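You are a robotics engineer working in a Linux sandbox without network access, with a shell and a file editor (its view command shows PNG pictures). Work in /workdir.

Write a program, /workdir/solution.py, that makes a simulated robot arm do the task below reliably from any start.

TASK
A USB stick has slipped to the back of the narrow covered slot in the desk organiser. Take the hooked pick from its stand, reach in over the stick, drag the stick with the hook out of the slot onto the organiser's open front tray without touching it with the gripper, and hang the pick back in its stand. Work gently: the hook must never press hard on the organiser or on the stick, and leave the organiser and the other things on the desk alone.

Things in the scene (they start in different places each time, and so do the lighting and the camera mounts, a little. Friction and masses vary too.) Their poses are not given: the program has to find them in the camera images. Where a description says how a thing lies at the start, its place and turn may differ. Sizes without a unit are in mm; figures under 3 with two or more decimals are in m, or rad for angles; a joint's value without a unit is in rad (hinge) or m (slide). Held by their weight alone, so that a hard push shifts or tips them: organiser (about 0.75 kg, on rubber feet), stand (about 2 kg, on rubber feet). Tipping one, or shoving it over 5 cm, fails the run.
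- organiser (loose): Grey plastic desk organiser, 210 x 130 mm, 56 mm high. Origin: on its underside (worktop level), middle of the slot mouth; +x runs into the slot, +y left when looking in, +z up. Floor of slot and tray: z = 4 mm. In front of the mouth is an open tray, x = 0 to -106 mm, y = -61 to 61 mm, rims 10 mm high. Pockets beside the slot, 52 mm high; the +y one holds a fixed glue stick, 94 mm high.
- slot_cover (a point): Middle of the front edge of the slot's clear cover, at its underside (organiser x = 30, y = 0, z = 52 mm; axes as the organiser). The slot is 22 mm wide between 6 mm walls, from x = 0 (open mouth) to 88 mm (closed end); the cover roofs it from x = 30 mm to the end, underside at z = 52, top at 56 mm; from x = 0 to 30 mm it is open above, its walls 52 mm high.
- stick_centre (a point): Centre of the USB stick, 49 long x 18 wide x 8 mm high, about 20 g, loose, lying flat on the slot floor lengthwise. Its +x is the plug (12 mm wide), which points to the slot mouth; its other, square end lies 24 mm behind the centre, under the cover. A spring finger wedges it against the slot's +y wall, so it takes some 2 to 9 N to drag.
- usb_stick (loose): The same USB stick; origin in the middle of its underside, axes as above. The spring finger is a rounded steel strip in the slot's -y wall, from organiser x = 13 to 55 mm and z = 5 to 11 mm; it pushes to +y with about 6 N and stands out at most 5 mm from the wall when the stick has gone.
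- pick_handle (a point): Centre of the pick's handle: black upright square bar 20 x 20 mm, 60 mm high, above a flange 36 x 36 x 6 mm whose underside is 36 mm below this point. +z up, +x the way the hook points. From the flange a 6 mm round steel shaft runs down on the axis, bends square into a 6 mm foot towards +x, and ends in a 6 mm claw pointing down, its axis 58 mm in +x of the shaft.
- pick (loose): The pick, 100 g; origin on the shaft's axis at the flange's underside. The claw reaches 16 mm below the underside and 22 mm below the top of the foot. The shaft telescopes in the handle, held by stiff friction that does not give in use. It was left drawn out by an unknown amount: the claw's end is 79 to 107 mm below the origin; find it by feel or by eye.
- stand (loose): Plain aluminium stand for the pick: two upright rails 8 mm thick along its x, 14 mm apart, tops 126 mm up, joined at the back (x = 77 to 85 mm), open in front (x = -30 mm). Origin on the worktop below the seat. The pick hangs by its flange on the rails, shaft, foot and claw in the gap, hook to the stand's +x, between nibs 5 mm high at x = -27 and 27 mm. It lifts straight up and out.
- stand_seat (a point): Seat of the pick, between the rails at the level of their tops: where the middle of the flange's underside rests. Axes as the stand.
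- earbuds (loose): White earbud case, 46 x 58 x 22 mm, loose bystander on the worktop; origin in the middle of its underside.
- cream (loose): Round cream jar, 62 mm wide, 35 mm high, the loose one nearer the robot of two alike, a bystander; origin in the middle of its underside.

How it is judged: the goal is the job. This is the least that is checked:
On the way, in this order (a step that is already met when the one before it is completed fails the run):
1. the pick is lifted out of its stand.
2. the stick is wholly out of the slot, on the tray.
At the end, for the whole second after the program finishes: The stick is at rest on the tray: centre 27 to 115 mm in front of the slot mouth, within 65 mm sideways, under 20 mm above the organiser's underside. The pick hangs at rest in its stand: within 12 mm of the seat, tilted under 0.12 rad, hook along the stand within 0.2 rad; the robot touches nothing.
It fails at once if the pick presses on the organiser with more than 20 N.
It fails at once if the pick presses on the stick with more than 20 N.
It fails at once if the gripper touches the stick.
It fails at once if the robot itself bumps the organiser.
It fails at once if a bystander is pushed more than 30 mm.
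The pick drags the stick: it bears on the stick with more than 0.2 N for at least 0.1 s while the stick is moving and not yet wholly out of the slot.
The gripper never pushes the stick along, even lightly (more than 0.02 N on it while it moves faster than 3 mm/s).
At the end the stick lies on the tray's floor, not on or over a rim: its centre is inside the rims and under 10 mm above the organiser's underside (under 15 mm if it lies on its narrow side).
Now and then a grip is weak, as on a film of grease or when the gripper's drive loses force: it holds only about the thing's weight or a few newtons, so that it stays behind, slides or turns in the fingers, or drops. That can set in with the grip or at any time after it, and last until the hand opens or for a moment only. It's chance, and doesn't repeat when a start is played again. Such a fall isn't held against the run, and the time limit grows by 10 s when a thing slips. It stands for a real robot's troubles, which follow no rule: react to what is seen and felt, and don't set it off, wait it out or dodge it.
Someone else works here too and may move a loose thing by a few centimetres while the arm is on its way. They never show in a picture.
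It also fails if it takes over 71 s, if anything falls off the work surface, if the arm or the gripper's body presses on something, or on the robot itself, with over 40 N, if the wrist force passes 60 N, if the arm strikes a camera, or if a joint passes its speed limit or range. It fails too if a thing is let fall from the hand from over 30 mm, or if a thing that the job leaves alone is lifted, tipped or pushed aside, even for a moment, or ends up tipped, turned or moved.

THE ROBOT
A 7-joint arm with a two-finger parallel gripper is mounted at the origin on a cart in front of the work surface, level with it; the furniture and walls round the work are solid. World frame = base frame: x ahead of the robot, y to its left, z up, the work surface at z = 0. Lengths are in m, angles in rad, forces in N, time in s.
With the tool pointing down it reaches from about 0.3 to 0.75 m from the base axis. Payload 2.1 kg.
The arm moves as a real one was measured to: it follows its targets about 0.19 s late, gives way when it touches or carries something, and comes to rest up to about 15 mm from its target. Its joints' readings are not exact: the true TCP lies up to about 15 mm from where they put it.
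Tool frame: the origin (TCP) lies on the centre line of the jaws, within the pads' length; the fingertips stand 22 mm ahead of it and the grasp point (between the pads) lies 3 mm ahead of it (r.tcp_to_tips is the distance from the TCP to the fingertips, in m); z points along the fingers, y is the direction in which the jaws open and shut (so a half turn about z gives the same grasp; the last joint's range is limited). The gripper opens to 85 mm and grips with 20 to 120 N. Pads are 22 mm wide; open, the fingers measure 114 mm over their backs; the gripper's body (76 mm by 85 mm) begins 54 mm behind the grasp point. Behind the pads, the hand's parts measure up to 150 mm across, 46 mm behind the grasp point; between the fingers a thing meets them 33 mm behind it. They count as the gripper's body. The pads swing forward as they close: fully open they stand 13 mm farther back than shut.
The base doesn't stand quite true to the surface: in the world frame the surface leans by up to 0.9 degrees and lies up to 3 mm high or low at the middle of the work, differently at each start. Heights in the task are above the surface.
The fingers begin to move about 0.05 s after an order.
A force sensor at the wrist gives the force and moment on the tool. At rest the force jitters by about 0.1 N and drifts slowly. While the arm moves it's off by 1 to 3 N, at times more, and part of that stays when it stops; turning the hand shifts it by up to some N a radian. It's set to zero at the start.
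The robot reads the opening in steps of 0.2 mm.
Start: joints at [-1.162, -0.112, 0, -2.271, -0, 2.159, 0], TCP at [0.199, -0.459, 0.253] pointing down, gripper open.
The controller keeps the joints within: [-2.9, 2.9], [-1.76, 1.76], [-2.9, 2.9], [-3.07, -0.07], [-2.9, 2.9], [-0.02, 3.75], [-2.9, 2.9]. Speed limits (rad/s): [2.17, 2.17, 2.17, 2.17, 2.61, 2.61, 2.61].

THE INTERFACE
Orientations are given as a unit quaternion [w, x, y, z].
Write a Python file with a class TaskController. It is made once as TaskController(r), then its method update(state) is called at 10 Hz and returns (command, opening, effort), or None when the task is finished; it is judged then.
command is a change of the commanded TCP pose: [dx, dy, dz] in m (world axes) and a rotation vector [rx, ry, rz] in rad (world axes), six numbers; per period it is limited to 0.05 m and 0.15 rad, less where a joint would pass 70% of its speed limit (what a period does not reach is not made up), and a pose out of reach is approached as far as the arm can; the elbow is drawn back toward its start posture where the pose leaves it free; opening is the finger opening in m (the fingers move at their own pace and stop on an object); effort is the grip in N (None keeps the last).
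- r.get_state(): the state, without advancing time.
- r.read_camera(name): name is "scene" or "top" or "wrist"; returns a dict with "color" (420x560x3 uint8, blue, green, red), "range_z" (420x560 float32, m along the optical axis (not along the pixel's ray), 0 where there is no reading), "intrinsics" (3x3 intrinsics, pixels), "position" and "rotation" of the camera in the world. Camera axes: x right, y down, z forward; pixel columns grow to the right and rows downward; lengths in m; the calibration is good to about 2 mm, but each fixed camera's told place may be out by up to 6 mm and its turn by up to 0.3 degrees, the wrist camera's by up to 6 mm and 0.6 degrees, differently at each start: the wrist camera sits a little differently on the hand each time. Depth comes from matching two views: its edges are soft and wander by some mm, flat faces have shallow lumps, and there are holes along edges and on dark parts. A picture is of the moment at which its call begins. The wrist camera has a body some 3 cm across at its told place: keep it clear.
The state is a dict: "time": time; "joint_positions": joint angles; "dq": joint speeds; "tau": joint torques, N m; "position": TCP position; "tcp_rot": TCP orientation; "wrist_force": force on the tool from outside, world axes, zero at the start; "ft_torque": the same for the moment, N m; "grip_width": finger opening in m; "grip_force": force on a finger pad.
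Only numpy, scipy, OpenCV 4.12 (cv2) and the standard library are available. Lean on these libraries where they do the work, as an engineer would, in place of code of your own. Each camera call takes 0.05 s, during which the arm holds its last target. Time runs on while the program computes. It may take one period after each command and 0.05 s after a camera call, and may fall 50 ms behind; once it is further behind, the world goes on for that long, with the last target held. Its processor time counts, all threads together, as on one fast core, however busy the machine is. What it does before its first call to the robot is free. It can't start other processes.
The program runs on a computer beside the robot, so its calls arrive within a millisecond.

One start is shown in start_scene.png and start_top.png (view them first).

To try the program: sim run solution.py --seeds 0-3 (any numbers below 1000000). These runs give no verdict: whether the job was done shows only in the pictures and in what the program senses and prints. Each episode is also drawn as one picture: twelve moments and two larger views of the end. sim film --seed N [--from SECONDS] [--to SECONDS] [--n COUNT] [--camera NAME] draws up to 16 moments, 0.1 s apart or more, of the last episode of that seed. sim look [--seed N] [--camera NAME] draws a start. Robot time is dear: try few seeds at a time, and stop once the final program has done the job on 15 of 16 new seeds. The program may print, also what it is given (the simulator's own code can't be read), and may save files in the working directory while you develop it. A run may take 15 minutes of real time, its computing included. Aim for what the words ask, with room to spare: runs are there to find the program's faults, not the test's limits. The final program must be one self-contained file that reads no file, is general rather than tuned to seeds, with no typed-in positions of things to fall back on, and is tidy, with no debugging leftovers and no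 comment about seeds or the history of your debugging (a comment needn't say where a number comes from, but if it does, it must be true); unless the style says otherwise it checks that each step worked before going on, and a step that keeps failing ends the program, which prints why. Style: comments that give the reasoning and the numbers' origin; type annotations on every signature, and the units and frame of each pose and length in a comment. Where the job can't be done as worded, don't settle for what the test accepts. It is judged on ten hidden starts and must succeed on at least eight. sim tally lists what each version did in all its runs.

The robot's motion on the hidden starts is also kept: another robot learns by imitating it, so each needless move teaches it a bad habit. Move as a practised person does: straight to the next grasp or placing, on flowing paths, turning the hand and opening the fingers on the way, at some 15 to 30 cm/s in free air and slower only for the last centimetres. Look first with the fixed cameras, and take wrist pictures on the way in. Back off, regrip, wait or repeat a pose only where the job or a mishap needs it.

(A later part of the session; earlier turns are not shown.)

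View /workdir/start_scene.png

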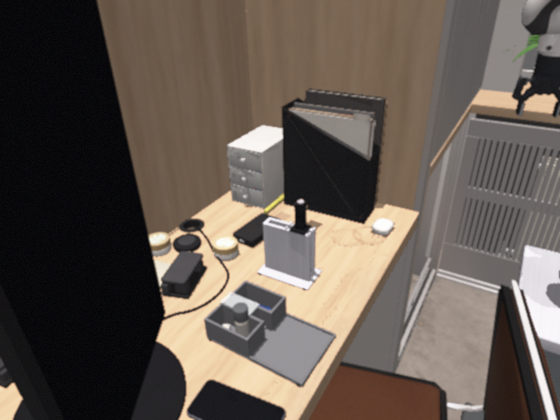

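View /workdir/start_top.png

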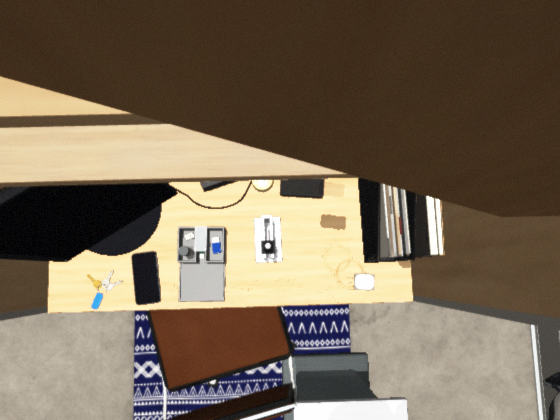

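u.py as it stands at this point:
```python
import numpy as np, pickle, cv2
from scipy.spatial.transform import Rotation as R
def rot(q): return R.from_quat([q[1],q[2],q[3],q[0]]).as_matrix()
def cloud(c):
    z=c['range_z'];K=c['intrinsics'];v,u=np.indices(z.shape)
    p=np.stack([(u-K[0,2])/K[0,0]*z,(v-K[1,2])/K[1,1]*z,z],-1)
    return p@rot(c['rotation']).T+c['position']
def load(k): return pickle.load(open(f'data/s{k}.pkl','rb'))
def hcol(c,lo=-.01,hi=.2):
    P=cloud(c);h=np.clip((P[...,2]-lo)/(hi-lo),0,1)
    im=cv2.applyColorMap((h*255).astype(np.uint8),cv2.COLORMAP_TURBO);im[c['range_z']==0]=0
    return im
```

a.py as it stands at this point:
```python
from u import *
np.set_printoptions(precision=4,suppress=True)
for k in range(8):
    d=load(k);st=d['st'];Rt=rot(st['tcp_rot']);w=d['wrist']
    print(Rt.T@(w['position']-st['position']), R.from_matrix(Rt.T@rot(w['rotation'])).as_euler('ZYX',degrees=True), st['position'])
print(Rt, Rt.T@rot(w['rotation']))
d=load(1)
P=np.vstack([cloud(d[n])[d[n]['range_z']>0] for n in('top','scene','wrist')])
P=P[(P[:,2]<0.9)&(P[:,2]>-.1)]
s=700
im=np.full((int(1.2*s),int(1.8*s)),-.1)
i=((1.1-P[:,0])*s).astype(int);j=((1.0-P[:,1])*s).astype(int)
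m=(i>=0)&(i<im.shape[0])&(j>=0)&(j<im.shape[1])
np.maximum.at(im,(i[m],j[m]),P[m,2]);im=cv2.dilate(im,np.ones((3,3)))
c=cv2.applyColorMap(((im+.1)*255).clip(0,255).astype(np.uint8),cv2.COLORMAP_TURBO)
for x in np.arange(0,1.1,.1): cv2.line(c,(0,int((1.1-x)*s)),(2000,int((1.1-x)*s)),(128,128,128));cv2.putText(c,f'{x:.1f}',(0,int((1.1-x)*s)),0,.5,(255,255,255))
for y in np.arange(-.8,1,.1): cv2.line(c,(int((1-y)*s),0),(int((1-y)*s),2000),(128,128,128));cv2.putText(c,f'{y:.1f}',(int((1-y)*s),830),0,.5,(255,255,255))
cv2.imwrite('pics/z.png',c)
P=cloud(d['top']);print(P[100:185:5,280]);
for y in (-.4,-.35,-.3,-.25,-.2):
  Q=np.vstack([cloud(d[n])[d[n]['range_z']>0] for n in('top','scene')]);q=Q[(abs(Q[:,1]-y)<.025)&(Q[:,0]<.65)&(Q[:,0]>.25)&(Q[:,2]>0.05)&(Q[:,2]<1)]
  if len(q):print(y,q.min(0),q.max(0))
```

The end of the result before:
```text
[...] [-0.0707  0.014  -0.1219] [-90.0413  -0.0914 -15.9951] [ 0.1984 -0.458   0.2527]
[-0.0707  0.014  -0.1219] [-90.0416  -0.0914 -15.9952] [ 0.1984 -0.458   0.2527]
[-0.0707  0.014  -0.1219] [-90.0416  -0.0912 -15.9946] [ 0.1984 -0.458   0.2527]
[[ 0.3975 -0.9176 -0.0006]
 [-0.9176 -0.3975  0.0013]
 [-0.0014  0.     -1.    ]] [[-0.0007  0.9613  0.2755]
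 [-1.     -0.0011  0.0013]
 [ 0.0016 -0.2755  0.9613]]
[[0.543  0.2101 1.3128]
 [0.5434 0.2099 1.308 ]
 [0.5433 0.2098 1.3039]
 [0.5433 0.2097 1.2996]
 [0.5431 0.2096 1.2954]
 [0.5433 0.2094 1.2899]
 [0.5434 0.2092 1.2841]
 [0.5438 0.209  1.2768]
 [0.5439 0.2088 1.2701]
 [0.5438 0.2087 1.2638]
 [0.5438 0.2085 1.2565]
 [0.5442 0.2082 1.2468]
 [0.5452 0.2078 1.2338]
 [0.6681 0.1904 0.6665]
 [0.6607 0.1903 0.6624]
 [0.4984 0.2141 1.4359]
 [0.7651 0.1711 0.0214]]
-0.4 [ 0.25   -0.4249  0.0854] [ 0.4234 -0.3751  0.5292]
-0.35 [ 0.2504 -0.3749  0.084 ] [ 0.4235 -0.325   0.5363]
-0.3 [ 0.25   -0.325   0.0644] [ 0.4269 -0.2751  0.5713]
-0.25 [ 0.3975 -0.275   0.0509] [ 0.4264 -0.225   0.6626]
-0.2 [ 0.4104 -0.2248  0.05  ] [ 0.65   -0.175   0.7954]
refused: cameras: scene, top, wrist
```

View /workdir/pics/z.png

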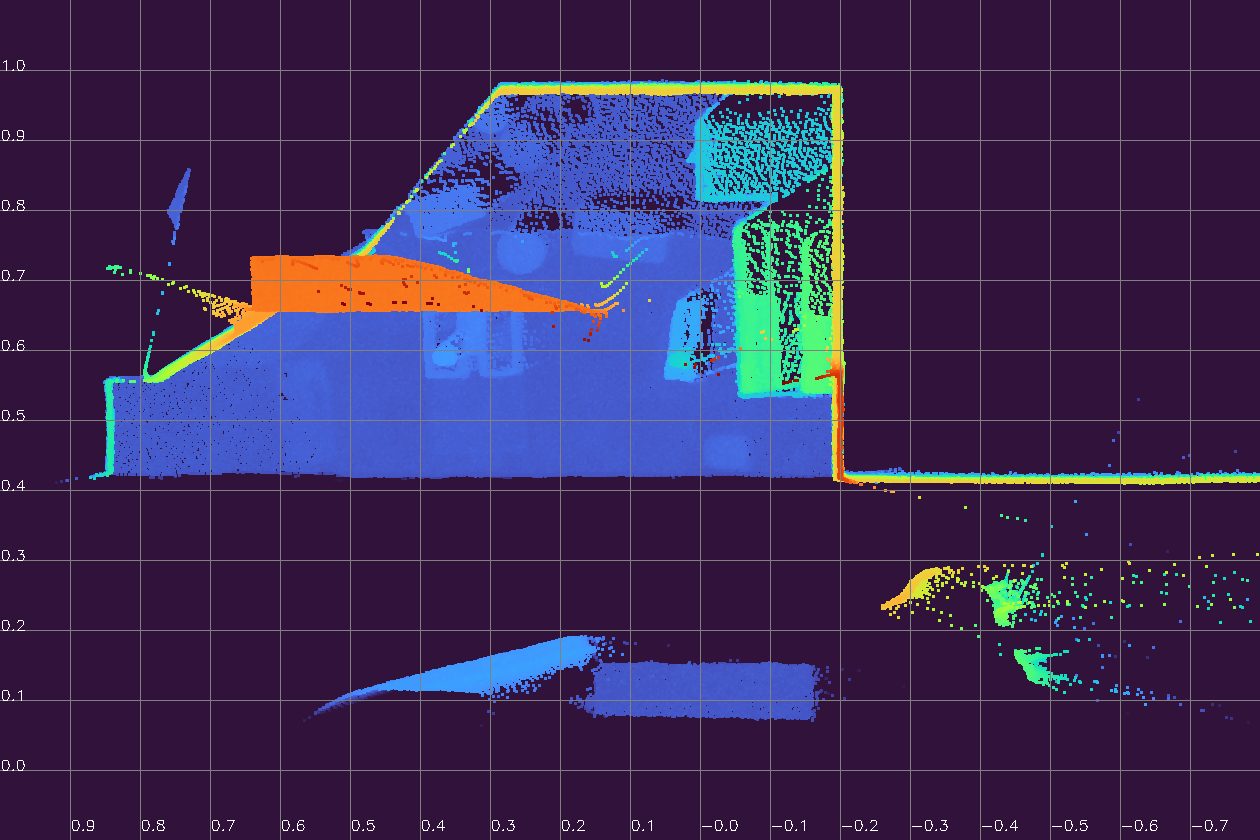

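```bash
cd /workdir; cat > coarse.py <<'E'
from u import *
import time
def plane(P):
    c=np.zeros(3)
    for tol in (.02,.008,.004,.003):
        A=np.c_[P[:,:2],np.ones(len(P))];m=abs(A@c-P[:,2])<tol
        c=np.linalg.lstsq(A[m],P[m,2],rcond=None)[0]
    return c
ORG=[(-110,100,-65,65,4),(0,100,-65,-59,52),(0,100,59,65,52),(0,100,-17,-11,52),(0,100,11,17,52),(0,6,11,65,52),(0,6,-65,-11,52),(94,100,-65,65,52),(30,94,-17,17,56),(18,42,28,52,94)]
STD=[(-35,95,-35,35,8),(-30,85,-15,15,126),(-18,18,-18,18,132),(-10,10,-10,10,192)]
C=.004
def tmpl(boxes,yaw,n):
    g=(np.arange(2*n+1)-n)*C*1000;X,Y=np.meshgrid(g,g,indexing='ij')
    x=np.cos(yaw)*X+np.sin(yaw)*Y;y=-np.sin(yaw)*X+np.cos(yaw)*Y
    h=np.zeros(x.shape,np.float32);b=np.array(boxes)
    for x0,x1,y0,y1,z in boxes: h[(x>=x0)&(x<=x1)&(y>=y0)&(y<=y1)]=z/1000
    m=(x>b[:,0].min()-8)&(x<b[:,1].max()+8)&(y>b[:,2].min()-8)&(y<b[:,3].max()+8)
    return h,m.astype(np.float32)
def hmap(cam):
    P=cloud(cam)[cam['range_z']>0];P=P[(P[:,0]>.3)&(P[:,0]<.9)&(P[:,1]>-.3)&(P[:,1]<.7)&(P[:,2]<.4)&(P[:,2]>-.03)]
    c=plane(P[::5]);h=P[:,2]-P[:,:2]@c[:2]-c[2]
    H=np.full((150,250),-1,np.float32);np.maximum.at(H,(((P[:,0]-.3)/C).astype(int),((P[:,1]+.3)/C).astype(int)),h)
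    return H,c
def find(H,boxes):
    V=(H>-1).astype(np.float32);Hh=H*V;best=(9,)
    for yaw in np.radians(np.arange(-45,46,5)):
        t,m=tmpl(boxes,yaw,34)
        cc=lambda a,b:cv2.matchTemplate(a,b,cv2.TM_CCORR)
        e=cc(Hh*Hh,m)-2*cc(Hh,t*m)+cc(V,t*t*m)+ .3*cc(1-V,t*t*m)
        e/= (t*t).sum()
        i,j=np.unravel_index(e.argmin(),e.shape)
        if e[i,j]<best[0]:best=(e[i,j],.3+(i+34.5)*C,-.3+(j+34.5)*C,yaw)
    return best
if __name__=='__main__':
  np.set_printoptions(precision=3,suppress=True)
  for k in range(8):
    t=time.time();H,c=hmap(load(k)['top']);print(k,c,np.array(find(H,ORG)),np.array(find(H,STD)),time.time()-t)
E
python3 coarse.py
```

```text
0 [-0.001  0.009  0.004] [ 0.272  0.594  0.074 -0.262] [0.174 0.542 0.414 0.087] 0.2543764114379883
1 [ 0.012  0.003 -0.005] [0.18  0.562 0.322 0.   ] [ 0.171  0.59   0.026 -0.175] 0.1086568832397461
2 [ 0.005  0.013 -0.001] [ 0.258  0.586  0.114 -0.175] [ 0.162  0.574  0.41  -0.262] 0.13841485977172852
3 [-0.014  0.007  0.007] [0.251 0.574 0.326 0.175] [ 0.169  0.566  0.054 -0.087] 0.10486555099487305
4 [-0.012 -0.002  0.01 ] [ 0.25   0.546  0.178 -0.175] [ 0.158  0.554  0.346 -0.175] 0.11423182487487793
5 [-0.004  0.016 -0.008] [ 0.285  0.55   0.374 -0.087] [ 0.157  0.562  0.062 -0.262] 0.12088298797607422
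6 [ 0.012  0.016 -0.009] [ 0.298  0.618  0.294 -0.087] [0.19  0.57  0.074 0.175] 0.11927676200866699
7 [-0.009  0.002  0.01 ] [ 0.249  0.554  0.122 -0.087] [ 0.171  0.542  0.366 -0.087] 0.11635518074035645
```

```bash
cd /workdir; cat > ex1.py <<'E'
import numpy as np, pickle, glob, cv2
from scipy.spatial.transform import Rotation as R
from scipy.interpolate import CubicSpline
exec(open('u.py').read());exec(open('coarse.py').read().replace('from u import *','').split('if __name__')[0])
def tool(yaw): return R.from_euler('z',yaw-np.pi/2)*R.from_euler('x',np.pi)
class TaskController:
    def __init__(s,r):
        s.r=r;s.g=s.run();s.log=[];s.pics=[];s.op=.06
    def update(s,st):
        s.st=st
        c=next(s.g,None)
        if c is None:
            k=len(glob.glob('data/e*.pkl'));pickle.dump((s.log,s.pics),open(f'data/e{k}.pkl','wb'));return None
        p,Rr=c;d=np.r_[p-s.p,(Rr*s.R.inv()).as_rotvec()];s.p=p;s.R=Rr;s.log.append((st,p,Rr.as_quat()))
        return d,s.op,60
    def go(s,pts,yaw,v=.25,wait=10):
        P=np.array([s.p,*pts]);L=np.r_[0,np.cumsum(np.linalg.norm(np.diff(P,axis=0),axis=1))]
        sp=CubicSpline(L,P,bc_type='natural');n=int(L[-1]/v*15)+4;R0=s.R;rv=(tool(yaw)*R0.inv()).as_rotvec()
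        for i in range(1,n+1):
            u=i/n;u=u*u*(3-2*u);yield sp(u*L[-1]),R.from_rotvec(rv*u)*R0
        for i in range(wait): yield s.p,s.R
        print(s.st['time'],(s.st['position']-s.p).round(4),(R.from_matrix(rot(s.st['tcp_rot']))*s.R.inv()).as_rotvec().round(4),s.st['wrist_force'].round(2),s.st['joint_positions'].round(2))
        s.pics.append({**{n:s.r.read_camera(n) for n in('wrist','scene','top')},'st':s.st})
    def run(s):
        s.p=s.st['position'];s.R=R.from_matrix(rot(s.st['tcp_rot']))
        H,c=hmap(s.r.read_camera('top'));o=find(H,ORG);t=find(H,STD);print(o,t)
        yield from s.go([[.27,-.2,.3],[.4,.03,.31],[t[1],t[2]-.0,.30]],t[3])
        yield from s.go([[t[1],t[2],.235]],t[3])
        for i in range(8):
            yield s.p+[0,.0005,0],s.R
        for i in range(8): yield s.p,s.R
        for i in range(20):
            yield s.p+[0,-.001,0],s.R
        yield from s.go([[t[1],t[2],.27],[o[1]-.04,o[2],.27]],o[3])
        yield from s.go([[o[1]-.04,o[2]-.05,.2]],o[3])
        yield from s.go([[o[1]-.05,o[2],.16]],o[3])
E
sim run ex1.py --seeds 1-1; python3 -c "
from u import *
log,pics=pickle.load(open('data/e0.pkl','rb'))
np.set_printoptions(precision=1,suppress=True,linewidth=200)
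for st,p,q in log: print(round(st['time'],2),p*1000,(st['position']-p)*1000,st['wrist_force'],round(st['grip_width'],4))
cv2.imwrite('pics/z.png',np.vstack([np.hstack([p['wrist']['color'],hcol(p['wrist']),p['scene']['color']]) for p in pics]))
"
```

View /workdir/pics/z.png

```text
seed 1: ran (20.16 s, 0.36 s of it while the program computed)
  peaks (forces smoothed over 0.04 s; joint_speed as a share of its limit): {'wrist_N': 0.9, 'joint_speed': 0.29}
  printed:
    (np.float32(0.29004845), np.float64(0.5780000000000001), np.float64(0.326), np.float64(0.17453292519943295)) (np.float32(0.17607403), np.float64(0.5660000000000001), np.float64(0.05399999999999999), np.float64(-0.08726646259971647))
    5.9417 [-0.0049 -0.0015 -0.0035] [0.0054 0.0003 0.0059] [-1.26 -0.3   0.19] [-0.22  0.04  0.32 -1.98 -0.01  2.02  1.75]
    7.7917 [-0.0044 -0.0015 -0.0029] [0.0051 0.0244 0.0053] [-1.05 -0.52  0.4 ] [-0.08  0.11  0.17 -2.05 -0.01  2.14  1.76]
    14.7417 [-0.0073 -0.0068 -0.0022] [-0.0078  0.0181  0.0029] [-0.42 -0.14  0.13] [ 0.42  0.24  0.14 -1.78 -0.03  2.    1.96]
    16.7917 [-0.0023 -0.0046 -0.0014] [-0.0227  0.0144 -0.0098] [-0.56 -0.09  0.23] [ 0.42  0.26  0.05 -1.94 -0.03  2.18  1.9 ]
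    18.6417 [-0.0058 -0.0084 -0.001 ] [-0.0176  0.0123  0.0109] [-0.31 -0.29  0.25] [ 0.5   0.34  0.05 -1.94 -0.03  2.25  1.96]
seed 1 drawn, picture: /workdir/pics/film_9_1.png
1 run
0.0 [ 198.6 -457.1  252.9] [-0.2 -0.9 -0.2] [0. 0. 0.] 0.0854
0.44 [ 199.3 -454.5  253.4] [-0.9 -3.5 -0.8] [-0.  -0.1 -0.1] 0.0799
0.54 [ 200.5 -450.2  254.4] [-2.1 -7.8 -1.8] [0.  0.1 0.1] 0.0664
0.64 [ 202.  -444.3  255.7] [ -3.8 -13.4  -3.4] [ 0.1 -0.  -0. ] 0.06
0.74 [ 204.  -436.9  257.4] [ -5.7 -20.   -5.8] [-0.3  0.  -0.4] 0.06
0.84 [ 206.4 -428.1  259.3] [ -7.  -26.6  -8.5] [-0.3 -0.3  0.1] 0.06
0.94 [ 209.1 -418.   261.6] [ -7.7 -32.5 -10.7] [-0.5  0.1 -0.3] 0.06
1.04 [ 212.1 -406.5  264.1] [ -7.9 -37.7 -12. ] [-0.3 -0.6  0.8] 0.06
1.14 [ 215.5 -393.8  266.8] [ -7.9 -42.5 -12.8] [-0.8 -0.3 -0.9] 0.06
1.24 [ 219.3 -380.   269.8] [ -8.4 -46.7 -13.2] [-0.3 -0.3 -0.3] 0.06
1.34 [ 223.3 -365.1  272.9] [ -9.3 -50.3 -13.4] [ 0.5 -0.3  0.6] 0.06
1.44 [ 227.7 -349.1  276.1] [-10.  -53.5 -13.5] [ 1.6  0.4 -0.9] 0.06
1.54 [ 232.3 -332.   279.5] [-10.6 -56.5 -13.5] [-0.2 -0.1  0.2] 0.06
1.64 [ 237.3 -314.1  282.9] [-11.1 -59.3 -13.5] [-1.1  1.3 -0.7] 0.06
1.74 [ 242.6 -295.2  286.3] [-11.5 -61.9 -13.3] [-1.1  0.1 -0.8] 0.06
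1.84 [ 248.1 -275.4  289.6] [-12.  -64.3 -13.1] [0.  0.2 1.9] 0.06
1.94 [ 254.  -254.7  292.8] [-12.5 -66.5 -12.6] [ 1.4  1.1 -0.6] 0.06
2.04 [ 260.2 -233.2  295.9] [-13.  -68.6 -12. ] [-0.8  0.   0.3] 0.06
2.14 [ 266.8 -210.9  298.7] [-13.6 -70.6 -11.2] [-0.1  1.5 -0.6] 0.06
2.24 [ 273.6 -187.9  301.3] [-14.3 -72.4 -10.3] [ 1.5  0.7 -0.8] 0.06
2.34 [ 280.9 -164.3  303.6] [-15.1 -74.   -9.2] [-0.3  0.5  0.5] 0.06
2.44 [ 288.6 -140.4  305.6] [-16.1 -74.9  -8.1] [-1.  -1.2  0.2] 0.06
2.54 [ 296.9 -116.8  307.3] [-17.4 -75.   -7. ] [-0.7  0.3  0.3] 0.06
2.64 [306.  -93.6 308.6] [-19.2 -74.1  -5.8] [0.4 0.  0.7] 0.06
2.74 [315.8 -71.4 309.7] [-21.4 -72.2  -4.7] [-1.  -0.8  2.2] 0.06
2.84 [326.5 -50.4 310.4] [-24.1 -69.4  -3.7] [ 0.2 -0.6  0.2] 0.06
2.94 [338.1 -30.9 310.9] [-27.4 -65.8  -3.5] [-1.2 -0.7  1. ] 0.06
3.04 [350.6 -13.3 311.1] [-32.5 -61.3  -4.4] [-0.4 -1.1 -0.8] 0.06
3.14 [364.1   2.2 311. ] [-38.7 -56.   -4.2] [-0.8 -0.1  0.1] 0.06
3.24 [378.5  15.5 310.7] [-45.2 -50.1  -2.6] [-0.8  0.8 -1.5] 0.06
3.34 [393.8  26.4 310.2] [-51.5 -43.7  -0.4] [-2.  -0.2 -0.7] 0.06
3.44 [409.9  34.9 309.6] [-55.7 -37.1   1.4] [-0.5 -0.5  1.9] 0.06
3.54 [426.4  41.3 308.8] [-58.4 -29.7   2.4] [-2.5 -0.3 -0.7] 0.06
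3.64 [443.2  45.9 307.9] [-60.1 -22.5   2.9] [-0.1 -0.1 -1.6] 0.06
3.74 [459.7  49.1 306.9] [-61.  -17.5   3.2] [0.1 0.2 0.1] 0.06
3.84 [475.8  51.2 305.9] [-61.  -14.    3.4] [-1.1  0.6 -0.4] 0.06
3.94 [491.2  52.6 305. ] [-59.9 -11.4   3.5] [-2.1 -0.6 -2.3] 0.06
4.04 [505.6  53.4 304. ] [-58.   -9.5   3.4] [-0.9  0.6  0. ] 0.06
4.14 [518.8  53.8 303.2] [-55.2  -7.8   3. ] [-0.2  0.3  0.7] 0.06
4.24 [530.7  54.  302.4] [-51.7  -6.    2.4] [-0.7 -0.6 -0.4] 0.06
4.34 [541.   54.1 301.7] [-47.6  -4.4   1.9] [-0.4 -0.5  0.7] 0.06
4.44 [549.8  54.1 301.1] [-43.   -3.5   1.5] [-0.9 -0.6  0.6] 0.06
4.54 [556.7  54.  300.6] [-37.5  -3.2   0.9] [ 0.  -0.3  0.9] 0.06
4.64 [561.8  54.  300.3] [-31.5  -3.1   0.2] [ 0.3 -0.6  0.2] 0.06
4.74 [564.9  54.  300.1] [-25.   -3.   -0.8] [-0.1 -0.3  0.1] 0.06
4.84 [566.  54. 300.] [-18.2  -2.7  -1.8] [-0.4 -0.1  0.1] 0.06
4.94 [566.  54. 300.] [-12.2  -2.3  -2.7] [-0.7 -0.6  0.1] 0.06
5.04 [566.  54. 300.] [-8.3 -2.  -3.4] [-1.1 -0.2  0.1] 0.06
5.14 [566.  54. 300.] [-6.2 -1.6 -3.8] [-0.6 -0.4  0.3] 0.06
5.24 [566.  54. 300.] [-5.5 -1.4 -3.7] [-0.9  0.  -0.1] 0.06
5.34 [566.  54. 300.] [-5.2 -1.3 -3.5] [-1.1 -0.3  0.1] 0.06
5.44 [566.  54. 300.] [-5.1 -1.2 -3.4] [-1.  -0.3  0.3] 0.06
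5.54 [566.  54. 300.] [-5.  -1.2 -3.4] [-0.9 -0.3  0.3] 0.06
5.64 [566.  54. 300.] [-5.  -1.3 -3.4] [-1.  -0.3  0.1] 0.06
5.74 [566.  54. 300.] [-4.9 -1.4 -3.5] [-1.2 -0.2  0.2] 0.06
5.84 [566.  54. 300.] [-4.9 -1.5 -3.5] [-1.  -0.4  0.2] 0.06
5.94 [566.   54.  296.4] [-4.9 -1.5  0.1] [-1.3 -0.3  0.2] 0.06
6.19 [566.   54.  287.1] [-4.8 -1.4  9.3] [-1.3 -0.2  0.1] 0.06
6.29 [566.   54.  274.4] [-4.9 -1.5 21.7] [-1.2 -0.3  0.4] 0.06
6.39 [566.   54.  260.6] [-5.1 -1.6 33.2] [-1.2  0.1  0.8] 0.06
6.49 [566.   54.  247.9] [-5.5 -1.5 39.3] [-0.7 -0.8  0.4] 0.06
6.59 [566.   54.  238.6] [-5.2 -1.3 37. ] [-1.3 -0.5  0.4] 0.06
6.69 [566.  54. 235.] [-4.9 -1.2 26.3] [-1.8 -1.5  1. ] 0.06
6.79 [566.  54. 235.] [-5.  -1.1 12.6] [-1.6 -0.3 -1.5] 0.06
6.89 [566.  54. 235.] [-5.1 -1.   2.6] [-0.7 -0.9 -1.2] 0.06
6.99 [566.  54. 235.] [-5.1 -1.  -2. ] [-0.7 -0.4 -0.7] 0.06
7.09 [566.  54. 235.] [-4.8 -1.  -2.5] [-0.7 -0.4  0.2] 0.06
7.19 [566.  54. 235.] [-4.6 -0.9 -2.5] [-1.1 -0.4 -0.1] 0.06
7.29 [566.  54. 235.] [-4.5 -0.9 -2.5] [-1.  -0.6  0.2] 0.06
7.39 [566.  54. 235.] [-4.5 -1.  -2.6] [-1.1 -0.6  0. ] 0.06
7.49 [566.  54. 235.] [-4.4 -1.1 -2.7] [-1.1 -0.5  0.2] 0.06
7.59 [566.  54. 235.] [-4.4 -1.3 -2.8] [-1.2 -0.4  0.1] 0.06
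7.69 [566.  54. 235.] [-4.4 -1.4 -2.8] [-1.  -0.5  0.1] 0.06
7.79 [566.   54.5 235. ] [-4.4 -2.  -2.9] [-1.  -0.5  0.4] 0.06
8.04 [566.  55. 235.] [-4.3 -2.5 -3. ] [-0.9 -0.5  0.2] 0.06
8.14 [566.   55.5 235. ] [-4.3 -2.9 -3. ] [-0.8 -0.4  0.3] 0.06
8.24 [566.  56. 235.] [-4.3 -3.3 -3. ] [-1.  -0.3  0.1] 0.06
8.34 [566.   56.5 235. ] [-4.4 -3.4 -3.1] [-0.8 -0.6  0.1] 0.06
8.44 [566.  57. 235.] [-4.4 -3.5 -3.1] [-1.  -0.4 -0. ] 0.06
8.54 [566.   57.5 235. ] [-4.4 -3.5 -3.1] [-1.1 -0.2  0. ] 0.06
8.64 [566.  58. 235.] [-4.5 -3.6 -3.2] [-1.1 -0.3  0.2] 0.06
8.74 [566.  58. 235.] [-4.5 -3.1 -3.2] [-0.9 -0.5 -0. ] 0.06
8.84 [566.  58. 235.] [-4.5 -2.7 -3.2] [-0.9 -0.5  0.2] 0.06
8.94 [566.  58. 235.] [-4.5 -2.5 -3.3] [-1.2 -0.4  0.1] 0.06
9.04 [566.  58. 235.] [-4.5 -2.4 -3.3] [-1.  -0.4  0. ] 0.06
9.14 [566.  58. 235.] [-4.5 -2.5 -3.3] [-1.  -0.4  0.2] 0.06
9.24 [566.  58. 235.] [-4.5 -2.7 -3.3] [-0.9 -0.3  0.2] 0.06
9.34 [566.  58. 235.] [-4.5 -2.8 -3.4] [-1.1 -0.4  0.1] 0.06
9.44 [566.  58. 235.] [-4.5 -2.8 -3.4] [-1.1 -0.3  0.2] 0.06
9.54 [566.  57. 235.] [-4.5 -1.9 -3.4] [-0.9 -0.3  0.1] 0.06
9.64 [566.  56. 235.] [-4.4 -0.9 -3.4] [-1.  -0.3  0.2] 0.06
9.74 [566.  55. 235.] [-4.4 -0.2 -3.4] [-0.8 -0.3  0.5] 0.06
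9.84 [566.  54. 235.] [-4.4  0.1 -3.5] [-1.  -0.4  0.4] 0.06
9.94 [566.  53. 235.] [-4.3  0.  -3.5] [-1.1 -0.3 -0.2] 0.06
10.04 [566.  52. 235.] [-4.2 -0.  -3.5] [-0.6 -0.4  0.2] 0.06
10.14 [566.  51. 235.] [-4.1 -0.1 -3.5] [-0.6 -0.6  0.3] 0.06
10.24 [566.  50. 235.] [-4.  -0.  -3.5] [-0.8 -0.4  0.3] 0.06
10.34 [566.  49. 235.] [-3.9  0.  -3.5] [-0.6 -0.5  0.1] 0.06
10.44 [566.  48. 235.] [-3.8  0.1 -3.6] [-0.9 -0.3  0.5] 0.06
10.54 [566.  47. 235.] [-3.8  0.2 -3.6] [-1.  -0.3 -0.2] 0.06
10.64 [566.  46. 235.] [-3.7  0.3 -3.6] [-0.8 -0.4 -0.2] 0.06
10.74 [566.  45. 235.] [-3.6  0.3 -3.6] [-0.8 -0.2 -0.1] 0.06
10.84 [566.  44. 235.] [-3.5  0.4 -3.6] [-1.   0.   0.3] 0.06
10.94 [566.  43. 235.] [-3.5  0.4 -3.6] [-0.8  0.1  0.3] 0.06
11.04 [566.  42. 235.] [-3.4  0.5 -3.6] [-1.  -0.3  0.2] 0.06
11.14 [566.  41. 235.] [-3.3  0.5 -3.6] [-0.9 -0.1 -0.3] 0.06
11.24 [566.  40. 235.] [-3.2  0.5 -3.6] [-1.  -0.1  0.1] 0.06
11.34 [566.  39. 235.] [-3.2  0.4 -3.6] [-1.   0.1  0. ] 0.06
11.44 [566.  38. 235.] [-3.1  0.4 -3.6] [-1.  -0.6 -0.1] 0.06
11.54 [566.   38.7 236.8] [-3.  -1.4 -5.5] [-1.1 -0.5  0.2] 0.06
11.64 [566.   40.8 242. ] [ -3.   -4.4 -10.7] [-0.9 -0.6  0. ] 0.06
11.74 [566.1  44.1 250.1] [ -3.   -8.3 -18.8] [-0.8 -0.6 -0.2] 0.06
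11.84 [566.1  48.8 260.5] [ -2.9 -12.4 -28.4] [-1.2 -0.9  0.1] 0.06
11.94 [566.   55.2 272. ] [ -1.5 -16.7 -36.4] [-0.7 -1.1 -0.3] 0.06
12.04 [565.6  63.9 283.3] [  1.2 -21.9 -40.7] [-0.2 -0.5 -0.6] 0.06
12.14 [564.9  75.1 293.4] [  2.7 -28.2 -40.8] [-0.5  0.2 -0.7] 0.06
12.24 [563.9  88.8 301.6] [  3.9 -35.6 -37. ] [-1.  -0.3  0.6] 0.06
12.34 [562.5 105.1 307.5] [  4.8 -43.4 -30.7] [ 0.2 -1.5 -0.1] 0.06
12.44 [560.8 123.7 311. ] [  5.7 -50.6 -23.3] [-0.4 -1.4  0.6] 0.06
12.54 [558.7 144.2 311.9] [  6.5 -56.9 -15.7] [-1.3 -0.8  1.4] 0.06
12.64 [556.4 166.1 310.7] [  7.3 -62.1  -8.6] [-0.1 -0.8  1. ] 0.06
12.74 [553.9 188.8 307.5] [  7.  -65.8  -1.8] [-1.4 -1.8  1.5] 0.06
12.84 [551.3 211.8 303. ] [  5.6 -67.8   4.8] [-0.3 -0.1  1.1] 0.06
12.94 [548.7 234.2 297.5] [  3.9 -68.   10.2] [0.6 0.4 1.4] 0.06
13.04 [546.3 255.5 291.7] [  1.8 -66.4  13.5] [-1.2 -0.1  1.6] 0.06
13.14 [544. 275. 286.] [ -0.5 -63.2  14.8] [-0.4  1.8  1.3] 0.06
13.24 [542.  292.1 280.7] [ -2.8 -58.4  14.4] [0.9 0.6 0.2] 0.06
13.34 [540.3 306.3 276.3] [ -5.1 -52.1  12.9] [ 0.7 -0.6 -0.8] 0.06
13.44 [539.1 316.9 272.9] [ -6.9 -44.6  10.6] [-1.7 -1.  -0.5] 0.06
13.54 [538.3 323.7 270.7] [ -8.2 -35.4   7.5] [-1.   0.2  0.2] 0.06
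13.64 [538. 326. 270.] [ -9.3 -24.6   3.7] [ 0.   0.3 -0.7] 0.06
13.74 [538. 326. 270.] [-10.1 -14.7   0.2] [ 0.3 -0.   0.3] 0.06
13.84 [538. 326. 270.] [-10.5  -8.4  -2. ] [-0.1  0.4 -0.8] 0.06
13.94 [538. 326. 270.] [-10.2  -5.4  -2.8] [-0.5  0.3 -0.3] 0.06
14.04 [538. 326. 270.] [-9.4 -5.1 -2.6] [-0.2 -0.2  0.2] 0.06
14.14 [538. 326. 270.] [-8.5 -5.8 -2.2] [-0.3 -0.1  0.2] 0.06
14.24 [538. 326. 270.] [-7.8 -6.4 -1.9] [-0.2 -0.1  0.4] 0.06
14.34 [538. 326. 270.] [-7.6 -6.7 -1.9] [-0.5 -0.1  0.2] 0.06
14.44 [538. 326. 270.] [-7.5 -6.7 -2. ] [-0.6 -0.  -0.2] 0.06
14.54 [538. 326. 270.] [-7.5 -6.7 -2.1] [-0.5  0.  -0. ] 0.06
14.64 [538. 326. 270.] [-7.5 -6.7 -2.1] [-0.4  0.1  0.1] 0.06
14.74 [538.  324.3 267.6] [-7.3 -5.1  0.2] [-0.4 -0.1  0.1] 0.06
14.99 [538.  319.7 261.2] [-7.2 -0.7  6.6] [-0.5  0.1  0.1] 0.06
15.09 [538.  313.  251.9] [-6.9  5.5 15.8] [-0.5 -0.1  0.5] 0.06
15.19 [538.  305.1 240.8] [-5.8 11.9 25.5] [-0.6  0.1  0.1] 0.06
15.29 [538.  296.9 229.2] [-4.1 16.8 32.1] [-1.   0.7  0.4] 0.06
15.39 [538.  289.  218.1] [-2.9 18.9 33.9] [ 0.3 -0.1  1.1] 0.06
15.49 [538.  282.3 208.8] [-2.2 18.2 31.3] [-0.4 -0.3  0.4] 0.06
15.59 [538.  277.7 202.4] [-2.  14.9 25.2] [-1.  -0.  -0.3] 0.06
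15.69 [538. 276. 200.] [-2.2  9.2 16.2] [-0.6  0.1 -1.2] 0.06
15.79 [538. 276. 200.] [-2.6  2.9  7. ] [-0.3  0.  -1. ] 0.06
15.89 [538. 276. 200.] [-3.  -1.6  1.2] [-0.5 -0.6 -0.8] 0.06
15.99 [538. 276. 200.] [-3.2 -3.5 -1.2] [-0.5 -0.6 -0.2] 0.06
16.09 [538. 276. 200.] [-3.1 -3.6 -1.5] [-0.7 -0.3  0.2] 0.06
16.19 [538. 276. 200.] [-3.  -3.5 -1.5] [-0.5 -0.2  0.3] 0.06
16.29 [538. 276. 200.] [-2.9 -3.5 -1.4] [-0.4 -0.1  0.3] 0.06
16.39 [538. 276. 200.] [-2.8 -3.6 -1.4] [-0.5 -0.1  0.2] 0.06
16.49 [538. 276. 200.] [-2.7 -3.8 -1.4] [-0.6 -0.2  0.2] 0.06
16.59 [538. 276. 200.] [-2.6 -4.1 -1.4] [-0.5 -0.   0.2] 0.06
16.69 [538. 276. 200.] [-2.4 -4.4 -1.4] [-0.4 -0.1  0.4] 0.06
16.79 [537.4 278.8 197.8] [-1.7 -7.4  0.8] [-0.6 -0.1  0.2] 0.06
17.04 [536.  285.9 192.1] [ -0.1 -14.9   6.5] [-0.6 -0.3  0.2] 0.06
17.14 [534.1 295.7 184.3] [  1.8 -24.2  14.3] [-0.4 -0.2  0.3] 0.06
17.24 [531.9 306.3 175.7] [  3.1 -32.4  21.7] [-0.2 -1.1 -0.1] 0.06
17.34 [530.  316.1 167.9] [  3.3 -36.4  25.7] [-0.3 -1.4 -0.8] 0.06
17.44 [528.6 323.2 162.2] [  2.2 -34.8  24.4] [-0.4 -0.5  0.8] 0.06
17.54 [528. 326. 160.] [ -0.9 -27.5  17.3] [0.1 1.1 0.2] 0.06
17.64 [528. 326. 160.] [ -4.6 -18.3   7.9] [-1.2  0.3 -0.5] 0.06
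17.74 [528. 326. 160.] [ -7.4 -11.7   0.9] [-0.8  1.6 -0.5] 0.06
17.84 [528. 326. 160.] [-8.3 -8.6 -2.3] [-0.3  0.7 -0.2] 0.06
17.94 [528. 326. 160.] [-7.8 -8.1 -2.5] [ 0.1 -0.  -0. ] 0.06
18.04 [528. 326. 160.] [-7.  -7.7 -1.7] [-0.3  0.2  0. ] 0.06
18.14 [528. 326. 160.] [-6.5 -7.4 -1.1] [-0.2 -0.2  0.1] 0.06
18.24 [528. 326. 160.] [-6.3 -7.5 -1. ] [-0.2 -0.2  0.3] 0.06
18.34 [528. 326. 160.] [-6.2 -7.7 -1. ] [-0.2 -0.2  0.3] 0.06
18.44 [528. 326. 160.] [-6. -8. -1.] [-0.4 -0.2  0.3] 0.06
18.54 [528. 326. 160.] [-5.9 -8.2 -1. ] [-0.5 -0.2  0.3] 0.06
```

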